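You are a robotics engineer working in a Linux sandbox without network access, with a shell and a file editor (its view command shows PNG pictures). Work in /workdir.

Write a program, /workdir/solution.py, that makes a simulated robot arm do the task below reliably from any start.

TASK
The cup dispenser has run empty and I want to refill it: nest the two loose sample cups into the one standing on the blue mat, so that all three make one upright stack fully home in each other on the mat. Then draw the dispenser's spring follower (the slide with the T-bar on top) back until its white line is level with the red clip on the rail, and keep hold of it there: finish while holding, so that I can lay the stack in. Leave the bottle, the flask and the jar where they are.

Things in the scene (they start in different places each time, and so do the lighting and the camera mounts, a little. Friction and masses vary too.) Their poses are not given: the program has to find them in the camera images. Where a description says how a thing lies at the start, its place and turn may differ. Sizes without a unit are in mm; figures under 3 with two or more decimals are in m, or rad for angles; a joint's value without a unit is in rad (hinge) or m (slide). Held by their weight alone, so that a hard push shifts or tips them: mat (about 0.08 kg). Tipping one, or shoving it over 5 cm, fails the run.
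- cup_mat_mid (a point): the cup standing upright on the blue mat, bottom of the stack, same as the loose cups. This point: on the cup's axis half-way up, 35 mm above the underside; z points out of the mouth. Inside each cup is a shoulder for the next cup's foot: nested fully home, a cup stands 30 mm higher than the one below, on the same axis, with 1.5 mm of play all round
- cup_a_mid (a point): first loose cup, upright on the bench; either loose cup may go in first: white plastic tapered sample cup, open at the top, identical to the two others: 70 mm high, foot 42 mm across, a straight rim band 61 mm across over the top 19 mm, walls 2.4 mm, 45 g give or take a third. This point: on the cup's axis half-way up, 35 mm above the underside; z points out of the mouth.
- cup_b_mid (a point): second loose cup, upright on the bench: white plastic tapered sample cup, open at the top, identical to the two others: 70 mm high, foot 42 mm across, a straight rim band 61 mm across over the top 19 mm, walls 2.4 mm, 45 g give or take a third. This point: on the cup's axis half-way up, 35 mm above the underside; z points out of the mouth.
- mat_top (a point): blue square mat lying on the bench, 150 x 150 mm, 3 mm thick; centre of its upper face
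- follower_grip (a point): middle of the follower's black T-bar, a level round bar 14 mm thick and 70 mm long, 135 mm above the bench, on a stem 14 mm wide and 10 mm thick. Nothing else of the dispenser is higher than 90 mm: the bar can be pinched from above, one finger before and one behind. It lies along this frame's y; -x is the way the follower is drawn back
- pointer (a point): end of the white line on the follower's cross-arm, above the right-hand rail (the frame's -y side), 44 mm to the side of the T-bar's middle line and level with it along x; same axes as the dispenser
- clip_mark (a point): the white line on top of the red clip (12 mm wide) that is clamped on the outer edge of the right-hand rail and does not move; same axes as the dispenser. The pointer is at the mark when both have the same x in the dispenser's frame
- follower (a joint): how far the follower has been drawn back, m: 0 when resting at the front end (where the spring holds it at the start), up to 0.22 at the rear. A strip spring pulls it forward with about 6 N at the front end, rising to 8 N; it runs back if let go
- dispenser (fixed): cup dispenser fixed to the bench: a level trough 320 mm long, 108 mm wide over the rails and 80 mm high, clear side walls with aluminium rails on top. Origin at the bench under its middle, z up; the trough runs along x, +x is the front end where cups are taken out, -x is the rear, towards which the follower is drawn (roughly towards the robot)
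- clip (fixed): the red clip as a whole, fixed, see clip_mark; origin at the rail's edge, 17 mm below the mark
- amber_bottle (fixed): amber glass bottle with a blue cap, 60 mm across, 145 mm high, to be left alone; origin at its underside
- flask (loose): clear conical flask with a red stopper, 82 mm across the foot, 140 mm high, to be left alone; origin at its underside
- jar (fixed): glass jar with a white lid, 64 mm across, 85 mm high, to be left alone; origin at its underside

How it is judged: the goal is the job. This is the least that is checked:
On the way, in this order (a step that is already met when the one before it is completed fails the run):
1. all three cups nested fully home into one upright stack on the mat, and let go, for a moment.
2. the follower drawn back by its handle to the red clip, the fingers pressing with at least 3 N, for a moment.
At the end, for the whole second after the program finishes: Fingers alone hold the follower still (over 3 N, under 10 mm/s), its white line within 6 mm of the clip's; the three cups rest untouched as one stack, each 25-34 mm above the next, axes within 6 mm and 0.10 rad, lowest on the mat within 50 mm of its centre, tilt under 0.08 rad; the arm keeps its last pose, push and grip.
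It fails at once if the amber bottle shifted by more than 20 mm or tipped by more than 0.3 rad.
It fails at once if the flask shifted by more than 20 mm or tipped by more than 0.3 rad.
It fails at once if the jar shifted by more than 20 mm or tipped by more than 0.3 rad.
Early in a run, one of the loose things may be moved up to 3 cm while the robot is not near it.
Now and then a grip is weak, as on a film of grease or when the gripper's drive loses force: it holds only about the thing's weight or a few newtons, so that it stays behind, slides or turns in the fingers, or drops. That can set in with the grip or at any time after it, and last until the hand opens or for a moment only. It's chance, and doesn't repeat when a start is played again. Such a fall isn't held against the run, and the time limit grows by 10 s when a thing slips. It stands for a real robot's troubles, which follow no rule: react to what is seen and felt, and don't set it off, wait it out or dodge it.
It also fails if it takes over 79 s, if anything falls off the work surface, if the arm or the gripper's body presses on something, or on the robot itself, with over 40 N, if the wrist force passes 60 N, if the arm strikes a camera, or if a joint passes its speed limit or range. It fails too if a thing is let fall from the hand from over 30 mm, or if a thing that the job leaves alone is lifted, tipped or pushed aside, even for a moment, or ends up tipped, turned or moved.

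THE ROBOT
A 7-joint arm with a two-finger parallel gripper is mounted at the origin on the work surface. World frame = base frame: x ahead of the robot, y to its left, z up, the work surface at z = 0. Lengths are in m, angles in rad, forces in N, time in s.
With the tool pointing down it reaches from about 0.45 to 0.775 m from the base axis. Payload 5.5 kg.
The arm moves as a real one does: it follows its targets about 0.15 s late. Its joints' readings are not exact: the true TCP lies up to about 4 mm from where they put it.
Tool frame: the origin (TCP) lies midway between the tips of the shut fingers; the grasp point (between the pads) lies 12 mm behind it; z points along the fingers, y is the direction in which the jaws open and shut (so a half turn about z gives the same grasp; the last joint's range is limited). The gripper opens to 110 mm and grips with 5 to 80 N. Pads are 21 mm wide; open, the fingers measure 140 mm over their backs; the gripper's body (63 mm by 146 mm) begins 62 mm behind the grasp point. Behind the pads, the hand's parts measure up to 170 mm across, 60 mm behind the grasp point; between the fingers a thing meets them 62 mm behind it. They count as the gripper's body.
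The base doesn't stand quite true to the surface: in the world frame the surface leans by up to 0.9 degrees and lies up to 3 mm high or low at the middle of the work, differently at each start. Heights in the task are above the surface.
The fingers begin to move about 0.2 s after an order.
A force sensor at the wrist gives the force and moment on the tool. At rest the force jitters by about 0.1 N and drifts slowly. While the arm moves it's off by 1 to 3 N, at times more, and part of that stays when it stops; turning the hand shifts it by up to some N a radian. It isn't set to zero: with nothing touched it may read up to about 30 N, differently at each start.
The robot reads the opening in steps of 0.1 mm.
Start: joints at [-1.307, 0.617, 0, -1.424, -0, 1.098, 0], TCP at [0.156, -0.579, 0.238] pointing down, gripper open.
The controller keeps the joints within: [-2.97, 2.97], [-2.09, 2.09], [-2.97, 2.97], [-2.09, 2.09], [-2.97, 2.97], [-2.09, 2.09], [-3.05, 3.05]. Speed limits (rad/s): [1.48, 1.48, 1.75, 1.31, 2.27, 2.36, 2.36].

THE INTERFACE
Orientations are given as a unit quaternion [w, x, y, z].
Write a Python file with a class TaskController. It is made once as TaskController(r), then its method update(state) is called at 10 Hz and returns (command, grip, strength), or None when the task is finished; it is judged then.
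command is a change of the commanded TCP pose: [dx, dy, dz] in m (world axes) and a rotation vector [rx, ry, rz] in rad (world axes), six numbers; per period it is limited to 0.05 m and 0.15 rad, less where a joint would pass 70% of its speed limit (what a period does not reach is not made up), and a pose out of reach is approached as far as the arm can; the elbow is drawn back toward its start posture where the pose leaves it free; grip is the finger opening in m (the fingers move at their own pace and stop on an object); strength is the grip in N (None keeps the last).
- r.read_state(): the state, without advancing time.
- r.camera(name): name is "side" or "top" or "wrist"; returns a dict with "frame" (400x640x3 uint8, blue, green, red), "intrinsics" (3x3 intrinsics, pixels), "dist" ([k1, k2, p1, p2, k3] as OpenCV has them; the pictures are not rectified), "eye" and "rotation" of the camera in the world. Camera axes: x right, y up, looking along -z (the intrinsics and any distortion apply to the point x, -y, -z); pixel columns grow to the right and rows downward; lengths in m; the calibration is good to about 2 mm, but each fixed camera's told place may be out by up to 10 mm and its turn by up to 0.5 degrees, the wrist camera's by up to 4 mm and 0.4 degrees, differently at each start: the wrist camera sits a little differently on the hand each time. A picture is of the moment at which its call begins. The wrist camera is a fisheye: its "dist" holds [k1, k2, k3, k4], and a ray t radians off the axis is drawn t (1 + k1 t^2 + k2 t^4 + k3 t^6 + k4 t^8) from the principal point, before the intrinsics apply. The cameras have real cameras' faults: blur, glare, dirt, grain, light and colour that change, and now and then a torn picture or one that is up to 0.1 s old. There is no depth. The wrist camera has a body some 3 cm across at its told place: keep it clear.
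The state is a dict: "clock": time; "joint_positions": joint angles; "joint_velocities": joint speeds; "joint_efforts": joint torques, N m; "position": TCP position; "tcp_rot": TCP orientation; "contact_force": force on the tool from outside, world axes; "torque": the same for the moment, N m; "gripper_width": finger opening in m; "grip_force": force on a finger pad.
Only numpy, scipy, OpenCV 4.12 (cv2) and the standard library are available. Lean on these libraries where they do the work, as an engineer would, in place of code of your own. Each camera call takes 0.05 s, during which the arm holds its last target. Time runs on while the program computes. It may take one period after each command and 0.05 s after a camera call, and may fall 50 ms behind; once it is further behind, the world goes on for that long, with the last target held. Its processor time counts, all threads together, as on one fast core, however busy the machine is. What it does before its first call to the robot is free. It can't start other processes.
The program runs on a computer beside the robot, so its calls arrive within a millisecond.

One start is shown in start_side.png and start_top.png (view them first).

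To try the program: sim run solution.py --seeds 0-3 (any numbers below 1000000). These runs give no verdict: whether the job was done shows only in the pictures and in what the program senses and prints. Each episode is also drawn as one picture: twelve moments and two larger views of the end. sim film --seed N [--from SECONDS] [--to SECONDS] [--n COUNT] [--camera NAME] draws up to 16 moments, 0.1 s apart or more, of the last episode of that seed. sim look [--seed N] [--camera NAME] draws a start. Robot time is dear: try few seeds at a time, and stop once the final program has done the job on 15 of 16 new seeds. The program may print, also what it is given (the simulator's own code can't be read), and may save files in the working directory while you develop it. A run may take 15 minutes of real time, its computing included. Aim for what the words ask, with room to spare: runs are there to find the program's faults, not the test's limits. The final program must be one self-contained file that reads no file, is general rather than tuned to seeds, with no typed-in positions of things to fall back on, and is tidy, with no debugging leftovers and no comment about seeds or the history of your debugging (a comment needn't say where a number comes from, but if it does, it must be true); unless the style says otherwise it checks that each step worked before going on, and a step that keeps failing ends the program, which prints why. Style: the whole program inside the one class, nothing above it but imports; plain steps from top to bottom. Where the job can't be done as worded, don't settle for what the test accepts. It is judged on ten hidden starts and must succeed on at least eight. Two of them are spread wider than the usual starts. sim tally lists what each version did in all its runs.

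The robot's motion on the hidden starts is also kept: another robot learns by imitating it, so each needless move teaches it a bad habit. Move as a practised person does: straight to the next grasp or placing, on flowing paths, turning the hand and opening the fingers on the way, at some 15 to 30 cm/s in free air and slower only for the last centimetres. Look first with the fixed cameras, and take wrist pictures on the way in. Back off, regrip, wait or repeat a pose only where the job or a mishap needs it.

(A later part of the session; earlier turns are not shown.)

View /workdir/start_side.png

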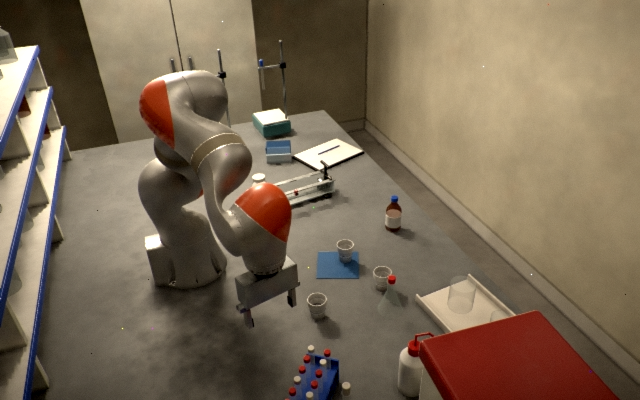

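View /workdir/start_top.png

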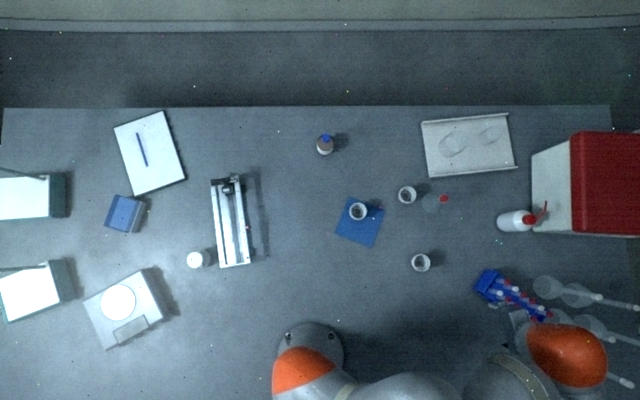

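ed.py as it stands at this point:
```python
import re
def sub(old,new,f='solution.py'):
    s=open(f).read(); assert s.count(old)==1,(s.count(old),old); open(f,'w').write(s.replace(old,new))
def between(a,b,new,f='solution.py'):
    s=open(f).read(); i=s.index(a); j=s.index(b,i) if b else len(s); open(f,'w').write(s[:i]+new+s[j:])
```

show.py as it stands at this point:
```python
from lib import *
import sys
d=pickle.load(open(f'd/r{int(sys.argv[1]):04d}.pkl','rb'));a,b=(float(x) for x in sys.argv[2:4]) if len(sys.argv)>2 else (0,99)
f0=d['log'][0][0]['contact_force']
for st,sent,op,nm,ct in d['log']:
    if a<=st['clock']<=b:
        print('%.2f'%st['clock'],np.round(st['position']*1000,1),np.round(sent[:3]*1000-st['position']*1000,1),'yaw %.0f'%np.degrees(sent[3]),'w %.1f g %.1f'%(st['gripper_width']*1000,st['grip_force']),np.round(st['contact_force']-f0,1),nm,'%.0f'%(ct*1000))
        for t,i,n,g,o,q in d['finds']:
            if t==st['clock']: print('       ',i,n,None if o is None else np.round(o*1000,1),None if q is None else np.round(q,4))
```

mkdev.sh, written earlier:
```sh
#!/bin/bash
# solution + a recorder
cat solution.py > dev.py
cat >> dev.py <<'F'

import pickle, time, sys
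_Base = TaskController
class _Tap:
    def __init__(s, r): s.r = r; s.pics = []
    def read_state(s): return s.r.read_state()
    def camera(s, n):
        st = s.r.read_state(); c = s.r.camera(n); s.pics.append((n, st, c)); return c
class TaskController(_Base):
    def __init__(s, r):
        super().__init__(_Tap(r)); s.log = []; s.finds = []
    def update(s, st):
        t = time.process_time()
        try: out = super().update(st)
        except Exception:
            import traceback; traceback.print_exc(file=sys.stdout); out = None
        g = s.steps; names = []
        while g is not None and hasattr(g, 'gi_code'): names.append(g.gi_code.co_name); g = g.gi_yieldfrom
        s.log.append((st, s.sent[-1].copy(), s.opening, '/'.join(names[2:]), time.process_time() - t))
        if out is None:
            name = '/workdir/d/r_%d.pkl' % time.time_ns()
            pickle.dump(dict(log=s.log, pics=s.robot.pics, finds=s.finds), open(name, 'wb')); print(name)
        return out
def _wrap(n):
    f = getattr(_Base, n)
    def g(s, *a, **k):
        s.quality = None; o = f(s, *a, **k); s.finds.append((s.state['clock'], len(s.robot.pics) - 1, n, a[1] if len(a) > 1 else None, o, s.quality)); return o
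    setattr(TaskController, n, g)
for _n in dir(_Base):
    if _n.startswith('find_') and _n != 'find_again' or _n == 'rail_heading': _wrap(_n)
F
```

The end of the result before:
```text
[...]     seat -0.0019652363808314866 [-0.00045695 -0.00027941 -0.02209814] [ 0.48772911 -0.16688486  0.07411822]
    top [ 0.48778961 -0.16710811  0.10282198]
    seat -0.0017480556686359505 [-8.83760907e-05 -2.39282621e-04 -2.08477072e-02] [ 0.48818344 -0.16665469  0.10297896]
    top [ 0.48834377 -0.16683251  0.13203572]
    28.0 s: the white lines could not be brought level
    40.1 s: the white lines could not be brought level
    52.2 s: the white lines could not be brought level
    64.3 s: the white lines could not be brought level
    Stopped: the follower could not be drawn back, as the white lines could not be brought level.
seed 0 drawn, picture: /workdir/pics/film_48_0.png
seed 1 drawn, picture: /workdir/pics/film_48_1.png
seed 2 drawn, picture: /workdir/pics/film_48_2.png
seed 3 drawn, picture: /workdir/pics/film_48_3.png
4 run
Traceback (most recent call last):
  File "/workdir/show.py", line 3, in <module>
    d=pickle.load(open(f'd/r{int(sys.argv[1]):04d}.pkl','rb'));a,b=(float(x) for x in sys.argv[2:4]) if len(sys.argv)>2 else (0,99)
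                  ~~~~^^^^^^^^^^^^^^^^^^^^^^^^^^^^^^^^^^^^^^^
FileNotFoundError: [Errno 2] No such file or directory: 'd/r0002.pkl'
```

```bash
cd /workdir; ls -la d | grep r_; rm d/r_*; python3 - <<'E'
from ed import *
sub("            pickle.dump(dict(log=s.log, pics=s.robot.pics,","            for _n, _s, c in s.robot.pics: c['frame'] = cv2.imencode('.jpg', c['frame'], [1, 97])[1]\n            pickle.dump(dict(log=s.log, pics=s.robot.pics,",'mkdev.sh')
E
python3 show.py 0
```

View /workdir/pics/film_48_1.png

```text
-rw-r--r-- 1 agent agent 67108864 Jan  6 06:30 r_1799217017085204811.pkl
-rw-r--r-- 1 agent agent 67108864 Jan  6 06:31 r_1799217103572723249.pkl
-rw-r--r-- 1 agent agent 67108864 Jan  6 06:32 r_1799217127729572491.pkl
0.00 [ 156.5 -579.3  237.5] [ 4.6  4.4 -1.4] yaw 105 w 110.5 g 0.0 [0. 0. 0.] pick/travel/move 479
0.38 [ 156.9 -578.8  237.4] [13.4 12.6 -4.1] yaw 104 w 110.5 g 0.0 [-1.4 -0.6  0.7] pick/travel/move 0
0.48 [ 160.3 -575.7  236.3] [23.9 22.5 -7.4] yaw 103 w 110.5 g 0.0 [-0.8 -1.4  0.5] pick/travel/move 0
0.58 [ 167.8 -568.7  234. ] [ 34.8  32.9 -10.8] yaw 101 w 92.6 g 0.0 [-3.3 -0.8 -0.6] pick/travel/move 0
0.68 [ 179.9 -557.5  230.2] [ 41.1  39.2 -12.8] yaw 100 w 88.6 g 0.0 [-3.3 -0.5  0.9] pick/travel/move 0
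0.78 [ 196.1 -542.5  225.3] [ 43.4  41.6 -13.5] yaw 98 w 88.1 g 0.0 [-2.2 -0.6  0.5] pick/travel/move 0
0.88 [ 214.  -525.8  219.8] [ 43.9  42.2 -13.8] yaw 97 w 88.1 g 0.0 [-1.2 -1.1 -0.9] pick/travel/move 1
0.98 [ 232.3 -508.5  214.1] [ 44.1  42.4 -13.8] yaw 95 w 88.1 g 0.0 [-1.2 -1.3 -1.6] pick/travel/move 1
1.08 [ 250.7 -491.2  208.4] [ 44.1  42.5 -13.8] yaw 94 w 88.1 g 0.0 [0.1 1.7 0.8] pick/travel/move 0
1.18 [ 269.1 -473.8  202.7] [ 44.1  42.5 -13.8] yaw 92 w 88.1 g 0.0 [ 1.1 -1.1  0.1] pick/travel/move 0
1.28 [ 287.5 -456.4  196.9] [ 44.1  42.5 -13.8] yaw 91 w 88.1 g 0.0 [-1.  -0.   0.5] pick/travel/move 0
1.38 [ 305.9 -439.   191.2] [ 44.1  42.5 -13.8] yaw 89 w 88.1 g 0.0 [1.5 1.8 0.5] pick/travel/move 0
1.48 [ 324.3 -421.5  185.5] [ 44.2  42.5 -13.8] yaw 88 w 88.1 g 0.0 [1.4 0.5 1.1] pick/travel/move 0
1.58 [ 342.8 -404.2  179.8] [ 44.2  42.5 -13.9] yaw 86 w 88.1 g 0.0 [0.5 1.  0.8] pick/travel/move 0
1.68 [ 361.2 -386.8  174.1] [ 44.1  42.7 -13.5] yaw 84 w 88.1 g 0.0 [ 0.4 -0.4 -0.5] pick/travel/move 65
        1 find_rim [ 452.6 -297.8   74.2] [ 0.3585 67.      0.0024]
1.83 [ 384.  -364.9  166.9] [ 39.6  38.6 -11.7] yaw 83 w 88.1 g 0.0 [ 0.1 -1.   0.2] pick/travel/move 20
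        2 find_rim [ 453.6 -296.4   72.3] [ 0.5789 94.      0.0022]
1.98 [ 403.  -346.7  161.3] [ 35.   34.5 -10.2] yaw 82 w 88.1 g 0.0 [-0.3 -2.3  0.6] pick/travel/move 27
        3 find_rim [ 453.7 -296.6   72.7] [  0.8314 111.       0.0022]
2.13 [ 420.9 -329.2  156.1] [ 26.9  26.7 -11.9] yaw 81 w 88.1 g 0.0 [-0.1 -1.   1. ] pick/line_up/move 25
        4 find_rim [ 454.  -296.6   72.4] [  0.8555 122.       0.0021]
2.28 [ 435.6 -314.8  151.4] [ 17.4  17.5 -17.4] yaw 80 w 88.1 g 0.0 [1.8 0.1 1.3] pick/line_up/move 115
        5 find_rim [ 454.2 -296.6   72.4] [  0.842  121.       0.0021]
2.43 [ 445.9 -304.5  144.7] [  7.9   7.9 -23.7] yaw 80 w 88.1 g 0.0 [ 1.8 -0.3  0.1] pick/line_up/move 24
        6 find_rim [ 454.2 -296.7   72.8] [  0.8271 129.       0.002 ]
2.58 [ 451.8 -298.6  135. ] [  2.2   2.  -27.4] yaw 80 w 88.1 g 0.0 [ 1.6 -0.2  1.5] pick/line_up/move 108
        7 find_rim [ 454.1 -296.8   73.1] [  0.8054 123.       0.0019]
2.73 [ 453.6 -296.9  122.6] [  0.5   0.3 -27. ] yaw 80 w 88.1 g 0.0 [ 2.2  0.3 -0.3] pick/lower/move 85
        8 find_rim [ 454.1 -296.8   73.4] [  0.7886 120.       0.0019]
2.88 [ 453.9 -296.7  109.5] [  0.2   0.1 -24.7] yaw 80 w 88.1 g 0.0 [ 1.5 -1.6  1. ] pick/lower/move 34
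        9 find_rim [ 454.3 -296.1   69.7] [  0.7461 126.       0.0019]
3.03 [ 454.1 -296.7   97.3] [  0.1   0.  -21.9] yaw 80 w 88.1 g 0.0 [ 1.9 -1.4  1.8] pick/lower/move 30
        10 find_rim [ 453.8 -297.    73.7] [  0.7523 118.       0.0018]
3.18 [ 454.1 -296.7   86.4] [ -0.1  -0.1 -21.1] yaw 80 w 88.1 g 0.0 [ 1.4 -1.  -0. ] pick/lower/move 89
        11 find_rim [ 453.8 -297.    73.7] [  0.7204 118.       0.0018]
3.33 [ 454.2 -296.7   76.6] [ -0.2  -0.1 -18.4] yaw 80 w 88.1 g 0.0 [ 1.8 -1.1  0.3] pick/lower 0
3.43 [ 454.1 -296.7   69. ] [ -0.3  -0.1 -15. ] yaw 80 w 88.1 g 0.0 [ 1.3 -0.5  0.9] pick/lower 0
3.53 [ 454.  -296.7   61.7] [-0.2 -0.2 -9. ] yaw 80 w 88.1 g 0.0 [ 2.2 -0.3 -1.5] pick/lower 0
3.63 [ 453.9 -296.8   56.6] [-0.1 -0.2 -3.8] yaw 80 w 88.1 g 0.0 [ 0.7 -0.8 -1.8] pick/close_fingers 1
3.73 [ 453.8 -296.9   54. ] [ 0.  -0.1 -1.2] yaw 80 w 88.1 g 0.0 [ 1.4 -0.6 -0.5] pick/close_fingers 0
3.83 [ 453.8 -297.    53.1] [ 0.  -0.  -0.3] yaw 80 w 88.1 g 0.0 [ 1.5 -0.8  0.1] pick/close_fingers 0
3.93 [ 453.8 -297.    52.8] [ 0.  -0.  -0.1] yaw 80 w 62.0 g 0.9 [ 2.9 -0.9  0. ] pick/close_fingers 0
4.03 [ 453.8 -297.    52.8] [-0.  -0.  -0.1] yaw 80 w 60.4 g 15.0 [ 0.6 -0.1  3.1] pick/close_fingers 0
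4.13 [ 453.8 -297.    52.8] [0.  0.  4.2] yaw 80 w 60.4 g 15.0 [ 0.8 -0.4  3.7] nest/travel/move 1
4.23 [ 453.8 -296.9   53.2] [ 0.  -0.  12.3] yaw 80 w 60.4 g 15.0 [ 1.5 -0.9 -1.1] nest/travel/move 0
4.33 [ 453.7 -296.9   56.3] [ 0.1 -0.1 22. ] yaw 80 w 60.4 g 15.0 [ 1.  -0.6 -1.5] nest/travel/move 0
4.43 [ 453.7 -296.9   63.1] [ 0.1 -0.1 32.1] yaw 80 w 60.4 g 15.0 [ 0.7 -0.4 -1.7] nest/travel/move 0
4.53 [ 453.7 -297.    74.1] [ 0.1 -0.  38.1] yaw 80 w 60.4 g 15.0 [ 2.1  0.7 -2.5] nest/travel/move 0
4.63 [ 453.9 -297.    88.9] [-0.1  0.  37.3] yaw 80 w 60.4 g 15.0 [ 2.6 -0.2 -1.4] nest/travel/move 0
4.73 [ 454.  -297.1  105. ] [ 0.6  6.5 31.3] yaw 80 w 60.4 g 15.0 [ 2.3 -1.4  0.9] nest/travel/move 0
4.83 [ 454.1 -296.4  119.5] [ 1.9 18.8 22.9] yaw 80 w 60.4 g 15.0 [ 1.4 -2.  -0.4] nest/travel/move 0
4.93 [ 454.5 -291.7  130.9] [ 3.6 33.4 13.7] yaw 80 w 60.4 g 15.0 [ 2.1 -0.8  0.8] nest/travel/move 0
5.03 [ 455.7 -281.3  138.7] [ 5.2 48.8  7.3] yaw 80 w 60.4 g 15.0 [ 1.7 -2.8 -0.4] nest/travel/move 0
5.13 [ 457.7 -264.5  142.9] [ 6.1 57.8  4.4] yaw 80 w 60.4 g 15.0 [-0.9 -2.9 -2.3] nest/travel/move 0
5.23 [ 460.4 -242.   145.1] [ 6.3 61.1  3.5] yaw 80 w 60.4 g 15.0 [ 2.  -3.  -0.5] nest/travel/move 0
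5.33 [ 463.2 -217.1  146.7] [ 6.3 62.   3.2] yaw 80 w 60.4 g 15.0 [ 1.8 -1.2 -1.1] nest/travel/move 1
5.43 [ 466.1 -191.5  148. ] [ 6.3 62.3  3.2] yaw 80 w 60.4 g 15.0 [ 1.2 -0.5 -0.7] nest/travel/move 0
5.53 [ 469.  -165.8  149.4] [ 6.3 62.4  3.1] yaw 80 w 60.4 g 15.0 [ 1.9 -1.2  0.8] nest/travel/move 0
5.63 [ 471.8 -140.   150.7] [ 6.3 62.4  3.1] yaw 80 w 60.4 g 15.0 [-0.3  0.2 -0.4] nest/travel/move 1
5.73 [ 474.6 -114.2  152. ] [ 6.2 62.   3.1] yaw 80 w 60.4 g 15.0 [ 3.1 -1.7  1.5] nest/travel/move 0
5.83 [477.5 -88.5 153.3] [ 5.5 55.1 -1.5] yaw 80 w 60.4 g 15.0 [ 2.3 -2.2 -0.8] nest/line_up/move 0
5.93 [480.3 -63.7 154.1] [ 4.5 42.7 -7.9] yaw 80 w 60.4 g 15.0 [3.5 1.  2.1] nest/line_up/move 28
        12 find_rim [478.5 -63.5 175.1] [ 0.8605 93.      0.0019]
        12 find_rim None None
6.08 [482.8 -37.9 151.8] [  3.1  22.8 -11.5] yaw 80 w 60.4 g 15.0 [1.5 0.5 0. ] nest/line_up 26
        13 find_rim [481.  -37.6 172.6] [ 0.7575 97.      0.0019]
        13 find_rim None None
6.23 [484.5 -23.7 146.8] [  1.8   8.6 -12.6] yaw 80 w 60.4 g 15.0 [ 0.5 -0.9  0.4] nest/line_up 126
        14 find_rim [482.8 -23.5 167.5] [ 0.7317 95.      0.0018]
        14 find_rim None [ 0.3095 31.      0.002 ]
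6.38 [485.7 -16.8 141. ] [-0.4  1.8 -7.1] yaw 80 w 60.4 g 15.0 [ 1.4 -0.3  0. ] nest/line_up 48
        15 find_rim [483.9 -16.6 161.7] [ 0.717  93.      0.0018]
        15 find_rim [477.3 -14.3  81.9] [ 0.4321 43.      0.0019]
6.53 [486.  -15.4 135.6] [-2.7  0.5  0.5] yaw 80 w 60.4 g 15.0 [ 1.1 -1.  -0.6] nest/line_up 34
        16 find_rim [484.3 -15.1 156.2] [ 0.7132 96.      0.0019]
        16 find_rim [477.2 -14.   80.9] [ 0.4101 47.      0.0019]
6.68 [485.2 -15.1 134.4] [-3.8  0.5  3.7] yaw 80 w 60.4 g 15.0 [ 2.4 -0.7 -0.6] nest/line_up 54
        17 find_rim [483.5 -14.9 155.1] [ 0.7125 97.      0.0019]
        17 find_rim [477.1 -13.9  80.8] [ 0.3995 41.      0.0019]
6.83 [483.5 -14.9 135.9] [-4.1  0.5  4.2] yaw 80 w 60.4 g 15.0 [ 1.6 -0.7 -0.3] nest/line_up 31
        18 find_rim [481.8 -14.6 156.5] [ 0.7128 90.      0.0019]
        18 find_rim [476.4 -10.1  69.4] [ 0.4361 38.      0.002 ]
6.98 [481.6 -14.7 137.8] [-2.7  0.4  0.3] yaw 80 w 60.4 g 15.0 [ 1.7 -0.5 -0.3] nest/lower_to_contact 0
7.08 [480.3 -14.5 138.9] [-1.4  0.2 -5.5] yaw 80 w 60.4 g 15.0 [ 1.7 -0.5  0. ] nest/lower_to_contact 0
7.18 [479.4 -14.3 138.1] [ -0.5   0.1 -11.4] yaw 80 w 60.4 g 15.0 [ 0.9 -0.1  0.6] nest/lower_to_contact 0
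7.28 [479.1 -14.2 134.6] [ -0.2   0.  -16.9] yaw 80 w 60.4 g 15.0 [ 1.7 -0.5 -0. ] nest/lower_to_contact 0
7.38 [479.  -14.2 128.8] [ -0.1  -0.  -20.1] yaw 80 w 60.4 g 15.0 [ 1.3 -0.4  0.6] nest/lower_to_contact 1
7.48 [479.  -14.2 121. ] [ -0.1   0.  -19.6] yaw 80 w 60.4 g 15.0 [ 1.4  0.1 -0.4] nest/lower_to_contact 0
7.58 [478.9 -14.2 112.5] [ -0.    0.  -16.9] yaw 80 w 60.4 g 15.0 [ 2.4 -0.5 -1.1] nest/lower_to_contact 0
7.68 [478.9 -14.2 104.8] [ -0.   -0.  -13.4] yaw 80 w 60.4 g 15.0 [ 0.3 -0.6 -0.5] nest/lower_to_contact 0
7.78 [478.9 -14.2  98.5] [ 0.  -0.  -9.5] yaw 80 w 60.4 g 15.0 [ 1.9  0.1 -1.1] nest/lower_to_contact 0
7.88 [478.9 -14.2  93.7] [ 0.  -0.  -6.8] yaw 80 w 60.4 g 15.0 [ 1.6 -0.3  0. ] nest/lower_to_contact 0
7.98 [478.9 -14.2  90.4] [ 0. -0. -5.] yaw 80 w 60.4 g 15.0 [ 0.9 -0.9 -0.7] nest/lower_to_contact 0
8.08 [478.9 -14.2  87.9] [ 0.  -0.  -3.5] yaw 80 w 60.4 g 15.0 [ 1.6 -0.4  2.2] nest/lower_to_contact 0
8.18 [479.2 -14.2  86.7] [0. 0. 0.] yaw 80 w 60.3 g 15.0 [-2.4 -0.2 31.6] nest/open_fingers 0
8.28 [479.3 -14.2  85.9] [-0.1 -0.   0.8] yaw 80 w 60.3 g 15.0 [-2.6 -0.4 31. ] nest/open_fingers 0
8.38 [479.3 -14.2  86.2] [-0.1 -0.   0.5] yaw 80 w 60.3 g 15.0 [ 1.4 -0.6  0. ] nest/open_fingers 0
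8.48 [479.2 -14.2  86.5] [ 0.  -0.   4.4] yaw 80 w 81.3 g 0.0 [ 1.4 -0.6  0.4] pick/travel/move 13
        19 find_rim [477.6 -14.  108.4] [ 0.5954 92.      0.0019]
8.63 [479.2 -14.2  87.1] [ 0.1 -0.  12.3] yaw 80 w 87.8 g 0.0 [ 1.6 -1.3 -1.2] pick/travel/move 0
8.73 [479.1 -14.2  90.2] [ 0.1 -0.  20.5] yaw 80 w 87.9 g 0.0 [ 2.3 -0.4 -0.4] pick/travel/move 0
8.83 [479.2 -14.2  97. ] [ 1.9 -6.2 25.3] yaw 80 w 88.1 g 0.0 [ 1.2 -0.4 -1.8] pick/travel/move 1
8.93 [479.4 -14.9 106.6] [  5.2 -18.1  23.4] yaw 80 w 88.1 g 0.0 [-0.7  0.5  0.1] pick/travel/move 0
9.03 [480.9 -19.4 117.2] [  9.2 -32.3  16.6] yaw 80 w 88.1 g 0.0 [ 1.  -0.2  2.7] pick/travel/move 0
9.13 [483.9 -29.4 125.8] [ 13.4 -47.1   9.4] yaw 80 w 88.1 g 0.0 [1.6 0.3 1.7] pick/travel/move 0
9.23 [488.8 -45.5 131.2] [ 15.8 -56.    5.4] yaw 80 w 88.1 g 0.0 [ 0.7  1.4 -0.1] pick/travel/move 0
9.33 [495.2 -67.1 134. ] [ 16.6 -59.4   4. ] yaw 80 w 88.1 g 0.0 [ 2.3 -0.3 -0.7] pick/travel/move 0
9.43 [502.2 -91.  135.9] [ 16.8 -60.3   3.6] yaw 80 w 88.1 g 0.0 [1.7 0.8 1.6] pick/travel/move 0
9.53 [ 509.4 -115.7  137.4] [ 16.6 -60.7   3.6] yaw 80 w 88.1 g 0.0 [ 2.1 -0.3 -0.9] pick/travel/move 29
        20 find_rim [ 541.  -234.6   70.9] [ 0.2652 36.      0.0021]
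9.68 [ 518.1 -146.8  139.2] [ 14.  -53.3   4. ] yaw 80 w 88.1 g 0.0 [1.9 0.4 0.6] pick/travel/move 36
        21 find_rim [ 538.9 -233.3   76.3] [ 0.5569 78.      0.0022]
9.83 [ 525.2 -172.6  140.8] [ 11.2 -45.   -0. ] yaw 80 w 88.1 g 0.0 [1.  1.4 0.1] pick/line_up/move 25
        22 find_rim [ 539.1 -233.3   75.8] [ 0.6693 97.      0.0021]
9.98 [ 531.3 -196.2  142.4] [  7.4 -32.6  -8.6] yaw 80 w 88.1 g 0.0 [-0.4  1.5 -0.3] pick/line_up/move 24
        23 find_rim [ 539.1 -233.1   75.4] [ 0.7339 90.      0.002 ]
10.13 [ 535.7 -214.4  140.5] [  3.8 -19.2 -18.4] yaw 80 w 88.1 g 0.0 [ 2.   0.2 -0.8] pick/line_up/move 20
        24 find_rim [ 539.1 -233.1   75.5] [  0.7905 111.       0.0019]
10.28 [ 538.3 -226.4  134.1] [  1.   -6.9 -25. ] yaw 80 w 88.1 g 0.0 [ 1.  -1.3  1.2] pick/line_up/move 21
        25 find_rim [ 539.1 -233.1   75.4] [  0.8357 121.       0.0019]
10.43 [ 539.3 -232.2  123.3] [ -0.1  -1.  -26. ] yaw 80 w 88.1 g 0.0 [ 2.1 -0.8  1.4] pick/lower/move 24
        26 find_rim [ 539.  -233.1   75.2] [  0.8517 119.       0.0019]
10.58 [ 539.3 -233.2  110.9] [ -0.2   0.1 -23.9] yaw 80 w 88.1 g 0.0 [ 1.4 -1.   1.5] pick/lower/move 22
        27 find_rim [ 538.9 -233.2   75.2] [  0.8393 127.       0.0018]
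10.73 [ 539.2 -233.2   99.1] [ -0.2   0.1 -21.2] yaw 80 w 88.1 g 0.0 [ 2.  -1.4  0.8] pick/lower/move 23
        28 find_rim [ 538.8 -233.2   75.2] [  0.7946 118.       0.0018]
10.88 [ 539.1 -233.2   88.5] [ -0.1   0.1 -21.3] yaw 80 w 88.1 g 0.0 [ 1.4 -0.9  1.1] pick/lower/move 26
        29 find_rim [ 539.  -232.4   72.1] [  0.7388 123.       0.0018]
11.03 [ 539.1 -233.2   79. ] [ -0.1   0.2 -19.5] yaw 80 w 88.1 g 0.0 [ 1.8 -1.4  1.3] pick/lower 24
        30 find_rim [ 538.6 -233.3   75.2] [  0.7489 112.       0.0018]
11.18 [ 539.  -233.1   68.9] [ -0.1   0.2 -14.3] yaw 80 w 88.1 g 0.0 [ 0.8 -0.1 -0.4] pick/lower 0
11.28 [ 539.  -233.    62.6] [-0.1  0.2 -9.9] yaw 80 w 88.1 g 0.0 [ 0.8 -0.7 -0. ] pick/lower 1
11.38 [ 538.9 -232.9   57.2] [ 0.   0.1 -4.6] yaw 80 w 88.1 g 0.0 [ 1.1 -1.1 -0.5] pick/close_fingers 0
11.48 [ 538.8 -232.8   54.2] [ 0.  -0.  -1.5] yaw 80 w 88.1 g 0.0 [ 1.4 -0.4 -1.1] pick/close_fingers 0
11.58 [ 538.8 -232.8   53.1] [ 0.  -0.  -0.4] yaw 80 w 88.1 g 0.0 [ 1.4 -0.5 -0.3] pick/close_fingers 0
11.68 [ 538.9 -232.8   52.8] [ 0.  -0.  -0.1] yaw 80 w 62.0 g 0.1 [ 4.5 -1.4  0.3] pick/close_fingers 0
11.78 [ 538.9 -232.8   52.8] [ 0.   0.  -0.1] yaw 80 w 61.3 g 15.0 [ 0.9 -0.3  3.5] pick/close_fingers 0
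11.88 [ 538.9 -232.8   52.8] [0.  0.  4.2] yaw 80 w 61.3 g 15.0 [ 0.3 -0.3  3.8] nest/travel/move 0
11.98 [ 538.8 -232.8   53.1] [ 0.1 -0.  12.3] yaw 80 w 61.3 g 15.0 [ 1.8 -0.6 -1. ] nest/travel/move 0
12.08 [ 538.8 -232.7   56.2] [ 0.1 -0.1 20.5] yaw 80 w 61.3 g 15.0 [ 1.8 -0.5 -1.9] nest/travel/move 0
12.18 [ 538.8 -232.8   62.9] [-1.4  5.4 28.2] yaw 80 w 61.3 g 15.0 [ 1.9 -0.6 -1. ] nest/travel/move 0
12.28 [ 538.7 -232.2   72.9] [-4.4 15.8 31.4] yaw 80 w 61.3 g 15.0 [ 1.7 -0.9 -2. ] nest/travel/move 0
12.38 [ 537.6 -228.3   85.5] [-8.  28.4 30.9] yaw 80 w 61.3 g 15.0 [ 1.3 -0.9 -1.3] nest/travel/move 0
12.48 [ 535.2 -219.4   98.7] [-11.7  41.5  30.3] yaw 80 w 61.3 g 15.0 [ 0.7 -0.5  0.1] nest/travel/move 1
12.58 [ 531.4 -205.1  111.4] [-14.   49.1  30.1] yaw 80 w 61.3 g 15.0 [ 1.6 -1.2 -1. ] nest/travel/move 0
12.68 [ 526.2 -185.9  123.9] [-15.   51.8  30.1] yaw 80 w 61.3 g 15.0 [ 0.9 -2.1 -1. ] nest/travel/move 0
12.78 [ 520.4 -164.7  136.4] [-15.3  52.6  30. ] yaw 80 w 61.3 g 15.0 [-0.5 -0.4 -0.1] nest/travel/move 0
12.88 [ 514.3 -142.9  148.9] [-15.4  52.8  30. ] yaw 80 w 61.3 g 15.0 [ 0.2 -0.2 -0.3] nest/travel/move 0
12.98 [ 508.2 -121.   161.5] [-15.5  52.8  30. ] yaw 80 w 61.3 g 15.0 [ 1.5 -2.1  0.3] nest/travel/move 0
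13.08 [502.1 -99.1 174. ] [-15.4  52.7  29.9] yaw 80 w 61.3 g 15.0 [ 3.6 -0.6 -0.1] nest/travel/move 0
13.18 [495.9 -77.2 186.4] [-13.8  47.   22.5] yaw 80 w 61.3 g 15.0 [1.4 0.1 0.1] nest/line_up/move 0
13.28 [490.  -55.9 198. ] [-10.7  36.6   8.6] yaw 80 w 61.3 g 15.0 [ 0.9  0.5 -1. ] nest/line_up/move 53
        31 find_rim [488.2 -56.3 220.1] [ 0.7685 94.      0.0018]
        31 find_rim None None
13.43 [483.6 -33.9 206.7] [-5.4 19.9 -9.9] yaw 80 w 61.3 g 15.0 [0.7 0.1 1.6] nest/line_up/move 36
        32 find_rim [481.9 -34.2 228.4] [ 0.6797 89.      0.0017]
        32 find_rim None [ 0.2763 35.      0.002 ]
13.58 [480.1 -21.6 205.7] [ -1.3   7.9 -23.1] yaw 80 w 61.3 g 15.0 [ 1.3 -0.4  0.9] nest/line_up/move 35
        33 find_rim [478.4 -21.9 227.4] [ 0.6765 84.      0.0017]
        33 find_rim [478.6 -13.5 107.3] [ 0.4356 51.      0.0021]
13.73 [478.7 -15.4 197.3] [  0.8   1.9 -24.6] yaw 80 w 61.3 g 15.0 [0.7 0.3 1.4] nest/line_up 49
        34 find_rim [477.  -15.7 219. ] [ 0.6828 87.      0.0017]
        34 find_rim [478.5 -13.5 107.4] [ 0.4632 53.      0.0021]
13.88 [478.9 -14.  184.8] [  1.1   0.6 -20. ] yaw 80 w 61.3 g 15.0 [ 0.4 -1.4 -0.5] nest/lower_to_contact 0
13.98 [479.4 -13.6 176.5] [  1.    0.4 -17.6] yaw 80 w 61.3 g 15.0 [ 0.6 -0.7  1.2] nest/lower_to_contact 0
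14.08 [479.8 -13.4 168.5] [  0.5   0.2 -16.4] yaw 80 w 61.3 g 15.0 [ 1.2 -0.1  0.7] nest/lower_to_contact 0
14.18 [480.2 -13.3 161.6] [  0.2   0.1 -18.5] yaw 80 w 61.3 g 15.0 [ 1.2 -0.  -0.1] nest/lower_to_contact 0
14.28 [480.3 -13.2 154.7] [ -0.    0.  -20.5] yaw 80 w 61.3 g 15.0 [ 1.7 -0.6 -0.1] nest/lower_to_contact 2
14.38 [480.4 -13.2 146.5] [ -0.   -0.  -19.7] yaw 80 w 61.3 g 15.0 [ 1.7 -1.6 -0.2] nest/lower_to_contact 0
14.48 [480.4 -13.2 138. ] [ -0.   0. -17.] yaw 80 w 61.3 g 15.0 [ 1.1 -0.1 -0.2] nest/lower_to_contact 0
14.58 [480.3 -13.2 130.3] [ -0.   -0.  -13.4] yaw 80 w 61.3 g 15.0 [ 2.  -0.4 -1.7] nest/lower_to_contact 0
14.68 [480.3 -13.2 123.9] [ 0.  -0.  -9.5] yaw 80 w 61.3 g 15.0 [ 1.3 -0.4 -0.6] nest/lower_to_contact 0
14.78 [480.3 -13.2 119.1] [ 0.  -0.  -6.8] yaw 80 w 61.3 g 15.0 [ 1.3 -0.5 -0. ] nest/lower_to_contact 1
14.88 [480.6 -13.2 116.2] [0. 0. 0.] yaw 80 w 61.3 g 15.0 [-0.6 -1.7 31.4] nest/open_fingers 0
14.98 [480.8 -13.2 114.6] [-0.2 -0.   1.6] yaw 80 w 61.3 g 15.0 [-0.4 -0.6 26.9] nest/open_fingers 0
15.08 [480.6 -13.2 115.2] [-0. -0.  1.] yaw 80 w 61.3 g 15.0 [ 0.9 -0.1 -0.4] nest/open_fingers 0
15.18 [480.6 -13.2 115.9] [ 0.  -0.   4.6] yaw 80 w 81.7 g 0.0 [ 1.3 -0.3  0.2] grip_bar/travel/move 14
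        35 find_rim [478.5 -13.9 139.4] [  0.784 107.      0.002]
15.33 [480.5 -13.2 116.6] [ 0.1 -0.  12.4] yaw 80 w 87.8 g 0.0 [ 1.2 -0.4 -1.1] grip_bar/travel/move 0
15.43 [480.5 -13.2 119.7] [ 0.1 -0.  22. ] yaw 80 w 87.9 g 0.0 [ 1.7 -0.6 -1.1] grip_bar/travel/move 0
15.53 [480.5 -13.2 126.6] [ 0.1 -0.  30.1] yaw 80 w 88.1 g 0.0 [ 1.  -1.  -1.3] grip_bar/travel/move 0
15.63 [480.6 -13.2 137.4] [ 5.1  4.  30.7] yaw 80 w 88.1 g 0.0 [ 2.1 -1.1 -0.7] grip_bar/travel/move 0
15.73 [481.3 -12.8 150.5] [14.6 11.5 25.5] yaw 79 w 88.1 g 0.0 [ 2.3 -0.8  0.8] grip_bar/travel/move 0
15.83 [485.1 -10.  162.5] [26.1 20.6 17.9] yaw 79 w 88.1 g 0.0 [ 1.5 -0.7  0.7] grip_bar/travel/move 0
15.93 [493.4  -3.7 171.6] [38.2 30.2 11.5] yaw 78 w 88.1 g 0.0 [ 0.6 -1.8  0. ] grip_bar/travel/move 1
16.03 [506.7   6.5 177.6] [45.3 35.9  8.3] yaw 77 w 88.1 g 0.0 [ 1.4 -2.   1.2] grip_bar/travel/move 0
16.13 [524.5  20.2 181.6] [47.8 38.1  7.1] yaw 76 w 88.1 g 0.0 [ 2.  -1.1 -1. ] grip_bar/travel/move 0
16.23 [544.2  35.5 184.7] [48.5 38.7  6.8] yaw 75 w 88.1 g 0.0 [ 1.6 -1.6 -1.7] grip_bar/travel/move 0
16.33 [564.4  51.2 187.6] [48.7 38.9  6.7] yaw 74 w 88.1 g 0.0 [ 2.8 -1.1 -0.2] grip_bar/travel/move 0
16.43 [584.8  67.1 190.4] [48.3 38.6  6.6] yaw 73 w 88.1 g 0.0 [-0.6 -3.6  0.1] grip_bar/travel/move 1
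16.53 [605.1  83.  193.2] [42.4 34.9  1.6] yaw 73 w 88.1 g 0.0 [0.9 0.6 1.1] grip_bar/line_up/move 15
        36 find_bar [659.9 133.6 135. ] 0.7846
16.68 [629.3 102.4 196. ] [27.1 24.2 -8.2] yaw 73 w 88.1 g 0.0 [-0.1 -0.6  0.9] grip_bar/line_up/move 21
        37 find_bar [659.9 133.6 135. ] 0.8388
        37 rail_heading -284.2 None
        37 find_clip [517.  172.2 135. ] 0.9495
16.83 [644.9 115.6 194.4] [ 15.2  15.9 -16.3] yaw 73 w 78.9 g 0.0 [ 2.1 -0.7  1. ] grip_bar/line_up/move 28
        38 find_bar [660.6 132.4 135. ] 0.9972
        38 rail_heading -284.2 None
        38 find_clip [516.6 172.9 135. ] 0.9615
16.98 [654.5 124.9 188.3] [  4.5   7.8 -20.4] yaw 73 w 60.9 g 0.0 [ 2.5 -0.8  1.4] grip_bar/line_up 23
        39 find_bar [660.2 133.  135. ] 0.9987
        39 rail_heading -284.2 None
        39 find_clip [516.8 172.6 135. ] 0.9595
17.13 [658.8 130.4 179.3] [ -0.4   2.9 -20.3] yaw 74 w 60.0 g 0.0 [ 2.3 -0.1  2.4] grip_bar/lower/move 26
        40 find_bar [660.4 132.7 135. ] 0.9989
        40 rail_heading -284.2 None
        40 find_clip [515.8 173.  135. ] 0.9567
17.28 [659.  132.4 169.4] [ -0.6   1.1 -18.1] yaw 74 w 60.0 g 0.0 [ 1.6 -0.5  0.8] grip_bar/lower/move 50
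        41 find_bar [660.9 134.8 135. ] 0.9985
        41 rail_heading -284.2 None
        41 find_clip [515.8 172.9 135. ] 0.9665
17.43 [658.6 133.2 160.3] [ -0.1   0.4 -17.8] yaw 74 w 60.0 g 0.0 [ 1.4 -1.1 -0.6] grip_bar/lower/move 34
        42 find_bar [660.3 132.8 135. ] 0.9982
        42 rail_heading -284.2 None
        42 find_clip [515.8 173.  135. ] 0.9701
17.58 [658.5 133.4 152.2] [  0.1   0.3 -19.5] yaw 74 w 60.0 g 0.0 [ 1.9 -0.4  0.3] grip_bar/lower/move 33
        43 find_bar [660.6 133.8 135. ] 0.9992
        43 rail_heading -284.2 None
        43 find_clip [515.9 173.4 135. ] 0.9704
17.73 [658.5 133.6 143.5] [  0.    0.3 -17.6] yaw 74 w 60.0 g 0.0 [ 1.2 -0.3  0.6] grip_bar/lower 0
17.83 [658.6 133.7 136.3] [ -0.    0.2 -14.3] yaw 74 w 60.0 g 0.0 [ 2.  -0.3  0.2] grip_bar/lower 0
17.93 [658.5 133.8 129.2] [ 0.  -0.  -8.2] yaw 74 w 60.0 g 0.0 [ 1.6 -0.1  0.2] grip_bar/lower 0
18.03 [658.5 133.9 124.4] [ 0.1 -0.1 -3.4] yaw 74 w 60.0 g 0.0 [ 1.4 -0.9 -0.4] grip_bar/close_fingers 1
18.13 [658.5 133.9 122. ] [ 0.1 -0.  -1. ] yaw 74 w 60.0 g 0.0 [ 1.3 -0.8 -0.2] grip_bar/close_fingers 0
18.23 [658.5 133.9 121.3] [ 0.  -0.  -0.3] yaw 74 w 60.0 g 0.0 [ 1.6 -1.3 -0.2] grip_bar/close_fingers 0
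18.33 [658.5 133.8 121.1] [ 0.  -0.  -0.1] yaw 74 w 34.1 g 0.0 [ 2.  -1.   0.1] grip_bar/close_fingers 0
18.43 [658.9 133.8 121.1] [-0.3  0.1 -0.1] yaw 74 w 13.5 g 25.0 [ 6.8 -1.8 -2.2] grip_bar/close_fingers 0
18.53 [658.9 133.7 121.1] [-5.2  1.5 -0.1] yaw 74 w 13.5 g 25.0 [ 7.4 -1.8 -1.9] pull_to_clip 52
        44 find_pointer [658.2 135.  135. ] 0.9994
        44 find_clip [514.7 172.7 135. ] 0.9771
18.68 [658.4 133.9 121.1] [-14.3   4.2  -0.1] yaw 74 w 13.5 g 25.0 [ 9.  -1.7 -2.4] pull_to_clip 11
        45 find_pointer [658.2 132.9 135. ] 0.9992
        45 find_clip [514. 174. 135.] 0.9752
18.83 [654.1 135.1 121. ] [-24.4   7.2  -0. ] yaw 74 w 13.5 g 25.0 [ 9.6 -0.8 -3.1] pull_to_clip 14
        46 find_pointer [654.6 135.  135. ] 0.9431
        46 find_clip [514. 174. 135.] 0.9764
18.98 [645.2 137.7 121. ] [-34.7  10.1  -0. ] yaw 74 w 13.5 g 25.0 [10.8 -2.8 -4. ] pull_to_clip 15
        47 find_pointer [644.9 139.4 135. ] 0.9942
        47 find_clip [514.7 172.7 135. ] 0.9771
19.13 [631.5 141.8 121. ] [-40.2  11.7  -0. ] yaw 74 w 13.5 g 25.0 [10.2 -4.1 -3.8] pull_to_clip 12
        48 find_pointer [630.9 143.8 135. ] 0.9929
        48 find_clip [515.  173.7 135. ] 0.9823
19.28 [613.5 147.1 121. ] [-41.2  11.9  -0.1] yaw 74 w 13.5 g 25.0 [ 9.6 -3.3 -5.1] pull_to_clip 16
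        49 find_pointer [613.1 148.9 135. ] 0.9966
        49 find_clip [515.  173.7 135. ] 0.9857
19.43 [594.5 152.6 121. ] [-39.1  11.3  -0.1] yaw 74 w 13.5 g 25.0 [10.4 -3.  -4.8] pull_to_clip 12
        50 find_pointer [594.1 151.4 135. ] 0.9874
        50 find_clip [515.9 173.4 135. ] 0.9861
19.58 [575.7 158.2 121.1] [-34.1   9.8  -0.1] yaw 74 w 13.5 g 25.0 [11.6 -3.3 -5.1] pull_to_clip 25
        51 find_pointer [575.3 156.9 135. ] 0.9761
        51 find_clip [515.9 173.4 135. ] 0.9888
19.73 [558.7 163.1 121.1] [-27.3   7.8  -0.2] yaw 74 w 13.5 g 25.0 [ 9.8 -3.1 -3.7] pull_to_clip 11
        52 find_pointer [558.2 165.  135. ] 0.9792
        52 find_clip [516.9 173.1 135. ] 0.9906
19.88 [544.6 167.2 121. ] [-19.6   5.6  -0.2] yaw 74 w 13.5 g 25.0 [ 9.3 -3.5 -3.7] pull_to_clip 20
        53 find_pointer [544.1 169.1 135. ] 0.9878
        53 find_clip [516.9 173.1 135. ] 0.9916
20.03 [534.  170.3 121. ] [-12.7   3.6  -0.2] yaw 74 w 13.5 g 25.0 [10.  -3.  -2.2] pull_to_clip 18
        54 find_pointer [532.9 170.3 135. ] 0.9891
        54 find_clip [517.8 172.9 135. ] 0.9931
20.18 [527.  172.4 121. ] [-7.7  2.1 -0.2] yaw 74 w 13.5 g 25.0 [10.  -2.8 -0.9] pull_to_clip 11
        55 find_pointer [526.3 170.2 135. ] 0.9653
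        55 find_clip [517.8 172.9 135. ] 0.9933
20.33 [522.8 173.6 121. ] [-4.2  1.1 -0.2] yaw 74 w 13.5 g 25.0 [10.1 -2.6 -0.6] pull_to_clip 14
        56 find_pointer [520.7 171.8 135. ] 0.9984
        56 find_clip [517.8 172.9 135. ] 0.9922
20.48 [520.5 174.3 121.1] [-1.7  0.3 -0.2] yaw 74 w 13.5 g 25.0 [ 9.7 -2.2  0.5] pull_to_clip 25
        57 find_pointer [520.  172.1 135. ] 0.9964
        57 find_clip [518.8 172.6 135. ] 0.9917
20.63 [519.6 174.6 121.1] [-0.8  0.  -0.2] yaw 74 w 13.5 g 25.0 [10.1 -2.4  0.3]  13
        58 find_pointer [519.2 172.3 135. ] 0.9785
        58 find_clip [518.8 172.6 135. ] 0.9922
```

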